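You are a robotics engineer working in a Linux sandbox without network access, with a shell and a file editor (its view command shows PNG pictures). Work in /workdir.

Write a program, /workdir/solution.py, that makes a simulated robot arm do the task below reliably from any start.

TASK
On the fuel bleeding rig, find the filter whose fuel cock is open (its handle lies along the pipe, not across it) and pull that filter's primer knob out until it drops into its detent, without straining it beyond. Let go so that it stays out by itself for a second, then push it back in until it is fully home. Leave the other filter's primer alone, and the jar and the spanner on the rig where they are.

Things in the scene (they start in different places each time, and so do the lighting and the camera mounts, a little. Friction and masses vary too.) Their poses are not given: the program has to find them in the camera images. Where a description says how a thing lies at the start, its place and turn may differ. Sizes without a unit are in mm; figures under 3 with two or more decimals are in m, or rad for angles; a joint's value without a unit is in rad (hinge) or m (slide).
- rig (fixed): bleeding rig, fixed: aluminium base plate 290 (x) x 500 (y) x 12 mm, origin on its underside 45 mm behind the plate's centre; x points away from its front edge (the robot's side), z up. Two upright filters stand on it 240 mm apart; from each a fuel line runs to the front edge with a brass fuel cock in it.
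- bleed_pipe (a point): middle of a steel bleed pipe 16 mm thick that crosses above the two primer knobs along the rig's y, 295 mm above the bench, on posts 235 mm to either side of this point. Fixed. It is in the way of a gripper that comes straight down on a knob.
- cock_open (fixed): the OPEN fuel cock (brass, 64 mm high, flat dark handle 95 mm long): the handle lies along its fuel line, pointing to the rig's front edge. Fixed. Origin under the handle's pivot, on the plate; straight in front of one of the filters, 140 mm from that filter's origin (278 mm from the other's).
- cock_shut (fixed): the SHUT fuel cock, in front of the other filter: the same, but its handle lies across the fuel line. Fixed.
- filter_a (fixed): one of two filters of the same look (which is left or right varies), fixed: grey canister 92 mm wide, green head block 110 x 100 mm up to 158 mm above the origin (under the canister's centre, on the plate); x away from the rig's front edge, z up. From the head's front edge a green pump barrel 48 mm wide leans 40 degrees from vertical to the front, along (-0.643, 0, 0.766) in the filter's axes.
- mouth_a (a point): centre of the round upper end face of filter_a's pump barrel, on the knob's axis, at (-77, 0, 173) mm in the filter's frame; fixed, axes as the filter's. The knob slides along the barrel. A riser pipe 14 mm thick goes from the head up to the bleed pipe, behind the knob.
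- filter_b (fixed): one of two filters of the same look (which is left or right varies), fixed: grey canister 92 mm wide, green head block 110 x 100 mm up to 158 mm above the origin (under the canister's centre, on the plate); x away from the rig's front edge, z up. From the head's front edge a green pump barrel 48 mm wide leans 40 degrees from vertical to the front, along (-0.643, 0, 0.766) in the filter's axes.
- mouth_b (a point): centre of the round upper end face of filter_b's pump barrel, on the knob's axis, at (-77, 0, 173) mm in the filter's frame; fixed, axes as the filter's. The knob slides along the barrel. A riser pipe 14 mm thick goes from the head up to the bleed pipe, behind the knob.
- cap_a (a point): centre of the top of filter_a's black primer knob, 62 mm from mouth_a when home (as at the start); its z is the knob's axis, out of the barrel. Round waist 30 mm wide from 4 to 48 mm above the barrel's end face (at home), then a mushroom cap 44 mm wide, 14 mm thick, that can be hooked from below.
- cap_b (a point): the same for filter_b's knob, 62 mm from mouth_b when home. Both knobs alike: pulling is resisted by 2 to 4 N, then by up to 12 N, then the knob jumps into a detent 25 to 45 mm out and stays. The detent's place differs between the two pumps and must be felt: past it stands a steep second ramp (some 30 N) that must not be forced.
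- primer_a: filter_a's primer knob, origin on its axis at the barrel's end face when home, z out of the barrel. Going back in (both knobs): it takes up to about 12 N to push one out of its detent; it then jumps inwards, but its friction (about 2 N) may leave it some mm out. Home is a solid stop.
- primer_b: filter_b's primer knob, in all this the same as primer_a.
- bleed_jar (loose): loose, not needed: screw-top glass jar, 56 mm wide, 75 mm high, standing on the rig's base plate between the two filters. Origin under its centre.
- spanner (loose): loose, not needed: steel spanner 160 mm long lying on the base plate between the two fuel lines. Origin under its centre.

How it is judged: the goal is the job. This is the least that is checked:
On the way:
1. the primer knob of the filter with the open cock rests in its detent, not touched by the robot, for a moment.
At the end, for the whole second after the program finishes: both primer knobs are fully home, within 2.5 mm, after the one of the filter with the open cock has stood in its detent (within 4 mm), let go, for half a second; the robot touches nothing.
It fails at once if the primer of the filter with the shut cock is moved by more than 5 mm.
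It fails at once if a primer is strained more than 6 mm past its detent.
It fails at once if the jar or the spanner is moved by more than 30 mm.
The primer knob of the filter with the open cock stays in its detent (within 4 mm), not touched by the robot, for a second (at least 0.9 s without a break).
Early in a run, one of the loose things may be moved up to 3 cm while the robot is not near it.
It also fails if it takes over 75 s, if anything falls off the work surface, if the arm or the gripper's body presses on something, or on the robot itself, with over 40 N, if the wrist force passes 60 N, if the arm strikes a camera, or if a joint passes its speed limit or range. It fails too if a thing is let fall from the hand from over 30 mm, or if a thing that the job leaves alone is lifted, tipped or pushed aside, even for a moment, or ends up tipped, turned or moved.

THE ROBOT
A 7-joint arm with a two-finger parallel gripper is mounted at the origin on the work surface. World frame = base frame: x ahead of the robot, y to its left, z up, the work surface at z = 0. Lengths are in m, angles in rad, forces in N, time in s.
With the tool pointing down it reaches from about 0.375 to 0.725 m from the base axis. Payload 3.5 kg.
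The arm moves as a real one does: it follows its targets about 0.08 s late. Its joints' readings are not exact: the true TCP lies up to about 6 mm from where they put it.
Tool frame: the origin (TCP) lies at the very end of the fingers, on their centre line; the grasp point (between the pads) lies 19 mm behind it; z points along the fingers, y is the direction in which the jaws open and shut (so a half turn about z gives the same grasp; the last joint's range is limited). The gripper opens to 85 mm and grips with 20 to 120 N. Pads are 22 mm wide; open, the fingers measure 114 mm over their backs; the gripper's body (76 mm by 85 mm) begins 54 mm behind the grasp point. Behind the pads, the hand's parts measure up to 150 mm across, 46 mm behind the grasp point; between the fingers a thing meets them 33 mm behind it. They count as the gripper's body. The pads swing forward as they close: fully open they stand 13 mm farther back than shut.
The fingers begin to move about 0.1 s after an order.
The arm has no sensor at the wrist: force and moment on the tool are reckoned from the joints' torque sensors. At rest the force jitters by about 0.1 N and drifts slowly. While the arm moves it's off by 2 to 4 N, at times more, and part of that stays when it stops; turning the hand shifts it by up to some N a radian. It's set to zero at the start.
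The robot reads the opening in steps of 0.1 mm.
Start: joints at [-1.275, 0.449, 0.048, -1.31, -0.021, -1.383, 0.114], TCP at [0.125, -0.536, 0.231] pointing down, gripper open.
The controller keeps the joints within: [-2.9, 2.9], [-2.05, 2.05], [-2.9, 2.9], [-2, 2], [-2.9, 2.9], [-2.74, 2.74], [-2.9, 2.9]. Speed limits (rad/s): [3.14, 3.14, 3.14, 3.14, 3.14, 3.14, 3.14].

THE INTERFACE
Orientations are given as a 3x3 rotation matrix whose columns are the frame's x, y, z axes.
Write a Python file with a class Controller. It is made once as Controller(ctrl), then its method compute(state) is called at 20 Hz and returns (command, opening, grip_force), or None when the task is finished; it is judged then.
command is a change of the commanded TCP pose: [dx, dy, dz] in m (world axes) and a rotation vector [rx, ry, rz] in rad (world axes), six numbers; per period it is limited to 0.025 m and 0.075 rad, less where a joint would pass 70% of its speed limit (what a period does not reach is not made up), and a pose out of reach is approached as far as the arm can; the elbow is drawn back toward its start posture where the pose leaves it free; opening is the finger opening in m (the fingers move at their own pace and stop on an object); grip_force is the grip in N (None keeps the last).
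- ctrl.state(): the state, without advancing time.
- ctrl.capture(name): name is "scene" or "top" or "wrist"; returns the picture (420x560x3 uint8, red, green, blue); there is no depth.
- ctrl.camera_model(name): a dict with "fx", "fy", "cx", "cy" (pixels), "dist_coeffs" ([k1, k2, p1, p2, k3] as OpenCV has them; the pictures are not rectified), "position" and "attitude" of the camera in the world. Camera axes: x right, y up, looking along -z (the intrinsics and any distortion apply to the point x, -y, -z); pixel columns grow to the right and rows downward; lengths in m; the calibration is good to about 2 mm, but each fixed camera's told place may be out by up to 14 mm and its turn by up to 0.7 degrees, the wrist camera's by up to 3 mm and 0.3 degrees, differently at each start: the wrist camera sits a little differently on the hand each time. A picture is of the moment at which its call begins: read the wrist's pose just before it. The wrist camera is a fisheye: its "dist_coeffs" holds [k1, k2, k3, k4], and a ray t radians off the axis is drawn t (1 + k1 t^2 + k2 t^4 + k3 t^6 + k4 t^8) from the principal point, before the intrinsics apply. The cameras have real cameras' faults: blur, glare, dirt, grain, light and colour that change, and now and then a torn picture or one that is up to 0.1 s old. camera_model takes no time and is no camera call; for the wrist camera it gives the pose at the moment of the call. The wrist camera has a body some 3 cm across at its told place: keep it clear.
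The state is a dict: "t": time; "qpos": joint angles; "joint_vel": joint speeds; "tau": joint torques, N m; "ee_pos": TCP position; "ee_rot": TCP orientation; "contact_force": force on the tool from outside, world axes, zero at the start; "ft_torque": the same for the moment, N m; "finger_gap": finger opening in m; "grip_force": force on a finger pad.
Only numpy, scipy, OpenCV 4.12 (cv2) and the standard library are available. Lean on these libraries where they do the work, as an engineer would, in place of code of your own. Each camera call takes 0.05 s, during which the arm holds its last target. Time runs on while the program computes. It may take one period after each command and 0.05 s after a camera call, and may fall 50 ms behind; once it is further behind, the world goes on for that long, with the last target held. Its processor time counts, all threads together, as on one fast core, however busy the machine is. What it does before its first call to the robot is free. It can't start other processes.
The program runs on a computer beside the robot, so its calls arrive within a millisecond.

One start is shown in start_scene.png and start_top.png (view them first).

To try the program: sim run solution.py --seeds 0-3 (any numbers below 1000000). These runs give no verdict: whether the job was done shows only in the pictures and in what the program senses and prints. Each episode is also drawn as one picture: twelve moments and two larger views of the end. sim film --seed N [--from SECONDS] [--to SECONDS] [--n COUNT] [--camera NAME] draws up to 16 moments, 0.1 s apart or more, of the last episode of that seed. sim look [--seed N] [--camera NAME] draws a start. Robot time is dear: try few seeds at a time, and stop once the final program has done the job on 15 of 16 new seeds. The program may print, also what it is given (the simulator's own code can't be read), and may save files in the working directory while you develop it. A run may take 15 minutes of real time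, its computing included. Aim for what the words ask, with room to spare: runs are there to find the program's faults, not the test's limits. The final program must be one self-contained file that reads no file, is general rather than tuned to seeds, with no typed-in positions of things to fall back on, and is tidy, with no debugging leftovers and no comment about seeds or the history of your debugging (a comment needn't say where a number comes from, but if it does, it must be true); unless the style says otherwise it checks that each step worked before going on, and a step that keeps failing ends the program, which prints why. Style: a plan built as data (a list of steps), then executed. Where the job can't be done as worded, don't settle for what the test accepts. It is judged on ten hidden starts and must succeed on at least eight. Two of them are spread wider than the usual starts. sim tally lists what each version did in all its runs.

View /workdir/start_scene.png

View /workdir/start_top.png

```bash
cd /workdir; ls -la; sim --help; nproc; python3 -c "import cv2,scipy,numpy;print(cv2.__version__,scipy.__version__,numpy.__version__)"
```

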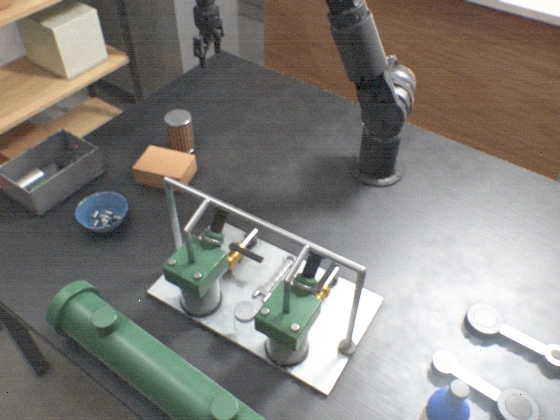

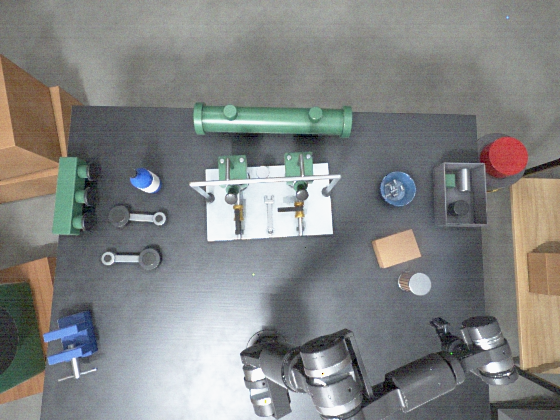

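```text
total 812
drwxr-xr-x  3 agent agent   4096 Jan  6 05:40 .
drwxr-xr-x 23 root  root    4096 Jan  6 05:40 ..
drwxr-xr-x  2 agent agent   4096 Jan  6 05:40 pics
-rw-r--r--  1 agent agent 400778 Jan  1  1970 start_scene.png
-rw-r--r--  1 agent agent 417155 Jan  1  1970 start_top.png
usage: sim [-h] {run,look,film,tally} ...

positional arguments:
  {run,look,film,tally}

options:
  -h, --help            show this help message and exit
4
4.12.0 1.16.1 2.3.5
```

```bash
cd /workdir; for c in run look film tally; do sim $c --help; done; ls pics; sim look --seed 1; sim look --seed 2 --camera top;  sim look --seed 2 --camera wrist; ls pics
python3 -c "
import cv2
a=cv2.imread('start_top.png')[120:270,170:370];cv2.imwrite('/tmp/a.png',cv2.resize(a,None,fx=6,fy=6,interpolation=cv2.INTER_CUBIC))
a=cv2.imread('start_scene.png')[160:410,130:400];cv2.imwrite('/tmp/b.png',cv2.resize(a,None,fx=4,fy=4,interpolation=cv2.INTER_CUBIC))"
```

View /tmp/a.png

View /tmp/b.png

```text
usage: sim run [-h] [--seeds SEEDS] [--film] program

positional arguments:
  program

options:
  -h, --help     show this help message and exit
  --seeds SEEDS
  --film
usage: sim look [-h] [--seed SEED] [--camera CAMERA]

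options:
  -h, --help       show this help message and exit
  --seed SEED
  --camera CAMERA
usage: sim film [-h] [--seed SEED] [--from START] [--to STOP] [--n N]
                [--camera CAMERA]

options:
  -h, --help       show this help message and exit
  --seed SEED
  --from START
  --to STOP
  --n N
  --camera CAMERA
usage: sim tally [-h] [program]

positional arguments:
  program

options:
  -h, --help  show this help message and exit
picture: /workdir/pics/look_1.png
picture: /workdir/pics/look_2.png
picture: /workdir/pics/look_3.png
look_1.png
look_2.png
look_3.png
```

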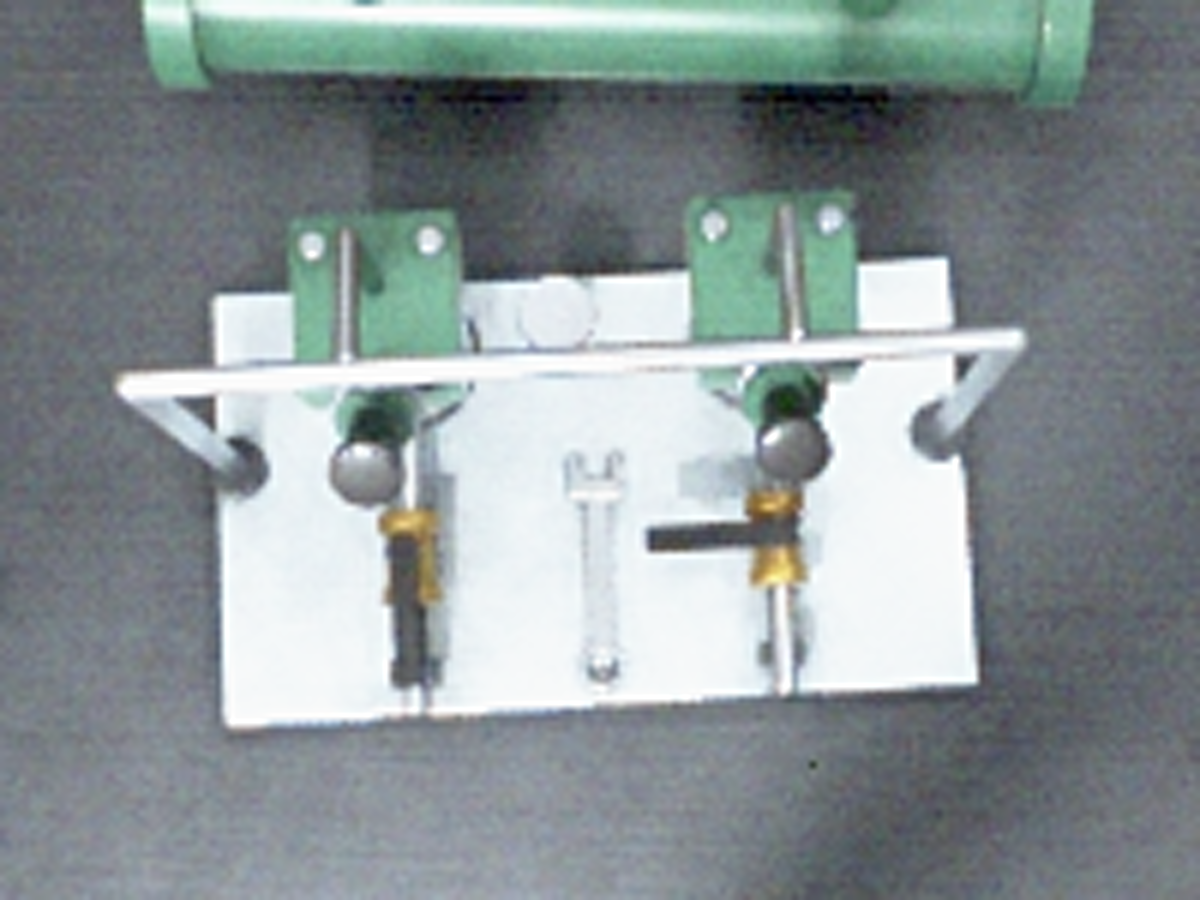

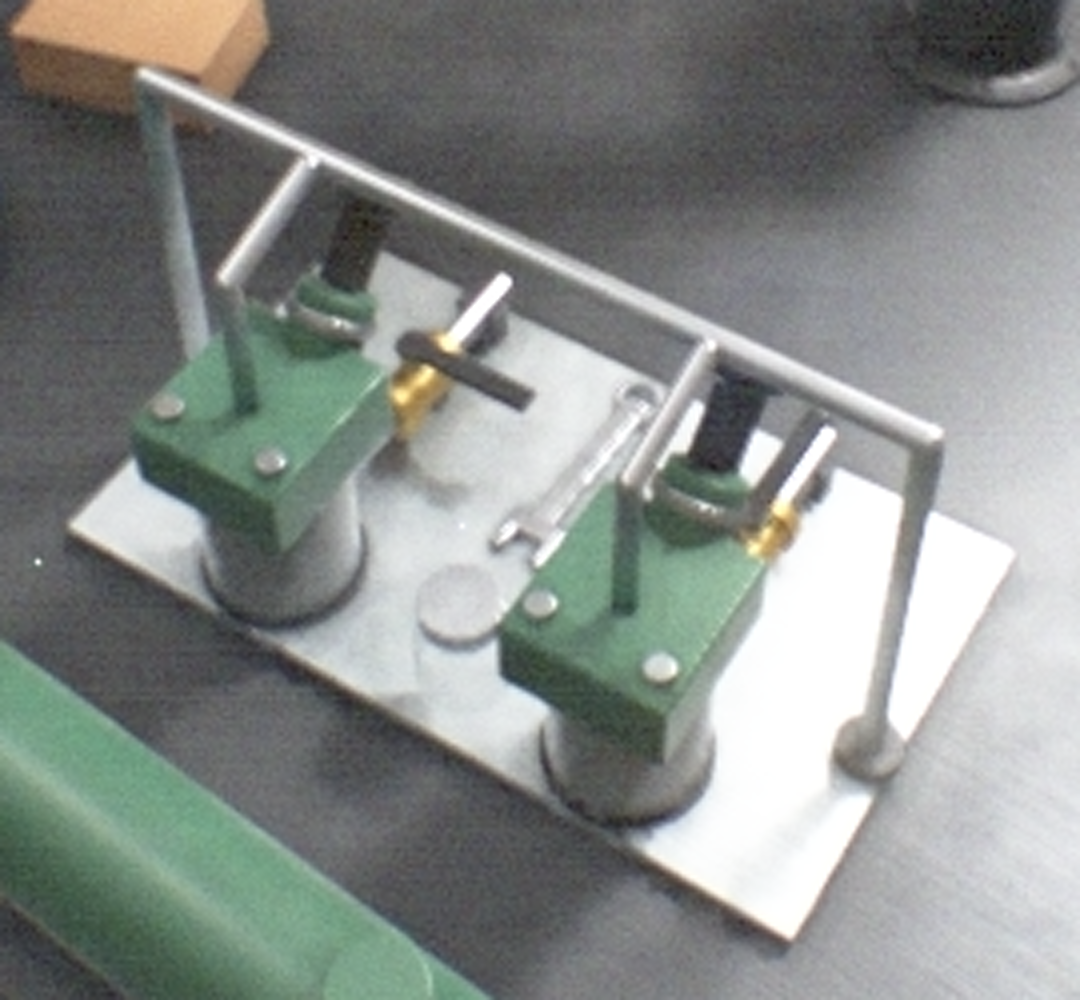

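View /workdir/pics/look_1.png

View /workdir/pics/look_2.png

View /workdir/pics/look_3.png

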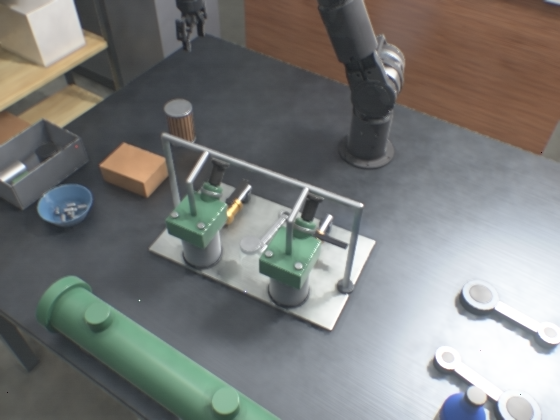

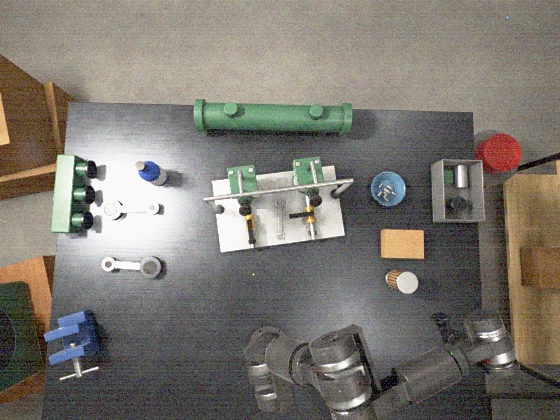

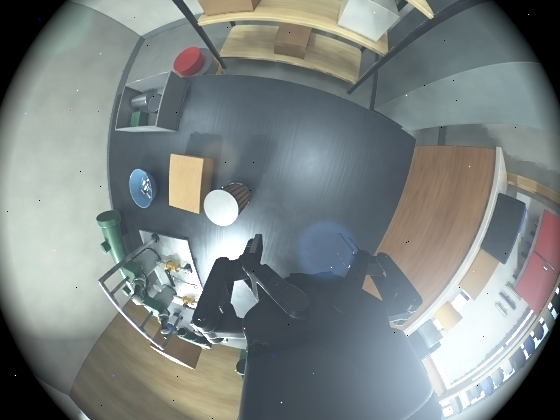

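```bash
cd /workdir; mkdir -p dev data; cat > dev/probe0.py <<'E'
import numpy as np, pickle, os, glob
class Controller:
    def __init__(s, ctrl): s.c=ctrl
    def compute(s, st):
        d={'st':st}
        for n in ('top','scene','wrist'):
            d[n]=(s.c.camera_model(n),[s.c.capture(n) for _ in range(3 if n=='top' else 1)])
        import time
        pickle.dump(d,open('/workdir/data/p0_%d.pkl'%time.time_ns(),'wb'))
        np.set_printoptions(precision=4,suppress=True)
        print(st); 
        for n in ('top','scene','wrist'): print(n,d[n][0])
        return None
E
sim run dev/probe0.py --seeds 0-1; ls data
```

```text
seed 0: ran (1.55 s)
  peaks (forces smoothed over 0.04 s; joint_speed as a share of its limit): {'wrist_N': 0.01, 'joint_speed': 0.0}
  printed:
    {'t': 0.0, 'qpos': array([-1.2761,  0.4489,  0.0505, -1.3124, -0.0175, -1.3808,  0.1145]), 'joint_vel': array([-0.0021, -0.0011, -0.0016, -0.0003,  0.0015,  0.0027,  0.0005]), 'tau': array([ -0.0099, -40.3162,  -2.2853,  14.033 ,  -1.2807,  -0.0097,
             0.0137]), 'ee_pos': array([ 0.1267, -0.535 ,  0.23  ]), 'ee_rot': array([[ 0.227 , -0.9739,  0.0044],
           [-0.9739, -0.227 ,  0.0016],
           [-0.0005, -0.0047, -1.    ]]), 'contact_force': array([0., 0., 0.]), 'ft_torque': array([-0.0015, -0.0009, -0.0022]), 'grip_force': 0.0, 'finger_gap': 0.08539999999999999}
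    top {'fx': 332.58750000000003, 'fy': 332.58750000000003, 'cx': 279.58750000000003, 'cy': 211.95000000000002, 'dist_coeffs': array([0., 0., 0., 0., 0.]), 'position': array([ 0.4031, -0.0264,  1.3212]), 'attitude': array([[-0.013 ,  0.9948, -0.1006],
           [-0.9999, -0.0128,  0.0027],
           [ 0.0014,  0.1007,  0.9949]])}
    scene {'fx': 532.525, 'fy': 532.525, 'cx': 272.58750000000003, 'cy': 212.5625, 'dist_coeffs': array([0.0161, 0.    , 0.    , 0.    , 0.    ]), 'position': array([1.1752, 0.4577, 1.111 ]), 'attitude': array([[-0.5791, -0.604 ,  0.5475],
           [ 0.8151, -0.4403,  0.3764],
           [ 0.0137,  0.6643,  0.7473]])}
    wrist {'fx': 133.4375, 'fy': 133.17499999999998, 'cx': 280.375, 'cy': 207.44375, 'dist_coeffs': array([ 0.1013, -0.0175,  0.    ,  0.    ]), 'position': array([ 0.1666, -0.6088,  0.3725]), 'attitude': array([[-0.9741,  0.2162,  0.0665],
           [-0.2261, -0.9263, -0.3015],
           [-0.0036, -0.3087,  0.9511]])}
seed 1: ran (1.55 s)
  peaks (forces smoothed over 0.04 s; joint_speed as a share of its limit): {'wrist_N': 0.01, 'joint_speed': 0.0}
  printed:
    {'t': 0.0, 'qpos': array([-1.2761,  0.4489,  0.0505, -1.3124, -0.0175, -1.3808,  0.1145]), 'joint_vel': array([-0.0018, -0.0004,  0.0023,  0.0015,  0.0018,  0.0012,  0.0011]), 'tau': array([ -0.0085, -40.3055,  -2.2802,  14.0457,  -1.2712,  -0.0056,
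             0.0136]), 'ee_pos': array([ 0.1267, -0.535 ,  0.23  ]), 'ee_rot': array([[ 0.227 , -0.9739,  0.0044],
           [-0.9739, -0.227 ,  0.0016],
           [-0.0005, -0.0047, -1.    ]]), 'contact_force': array([0., 0., 0.]), 'ft_torque': array([ 0.0022, -0.005 ,  0.0015]), 'grip_force': 0.0, 'finger_gap': 0.08539999999999999}
    top {'fx': 332.58750000000003, 'fy': 332.58750000000003, 'cx': 279.58750000000003, 'cy': 211.95000000000002, 'dist_coeffs': array([0., 0., 0., 0., 0.]), 'position': array([ 0.3757, -0.0128,  1.3359]), 'attitude': array([[-0.0198,  0.9937, -0.1108],
           [-0.9998, -0.0206, -0.006 ],
           [-0.0082,  0.1106,  0.9938]])}
    scene {'fx': 532.525, 'fy': 532.525, 'cx': 272.58750000000003, 'cy': 212.5625, 'dist_coeffs': array([0.0161, 0.    , 0.    , 0.    , 0.    ]), 'position': array([1.1814, 0.4386, 1.0649]), 'attitude': array([[-0.5566, -0.6159,  0.5576],
           [ 0.8307, -0.4193,  0.3662],
           [ 0.0083,  0.667 ,  0.745 ]])}
    wrist {'fx': 133.4375, 'fy': 133.17499999999998, 'cx': 280.375, 'cy': 207.44375, 'dist_coeffs': array([ 0.1013, -0.0175,  0.    ,  0.    ]), 'position': array([ 0.1666, -0.6088,  0.3725]), 'attitude': array([[-0.9741,  0.2162,  0.0665],
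           [-0.2261, -0.9263, -0.3015],
           [-0.0036, -0.3087,  0.9511]])}
2 run
p0_1799214060130980204.pkl
p0_1799214061356035600.pkl
```

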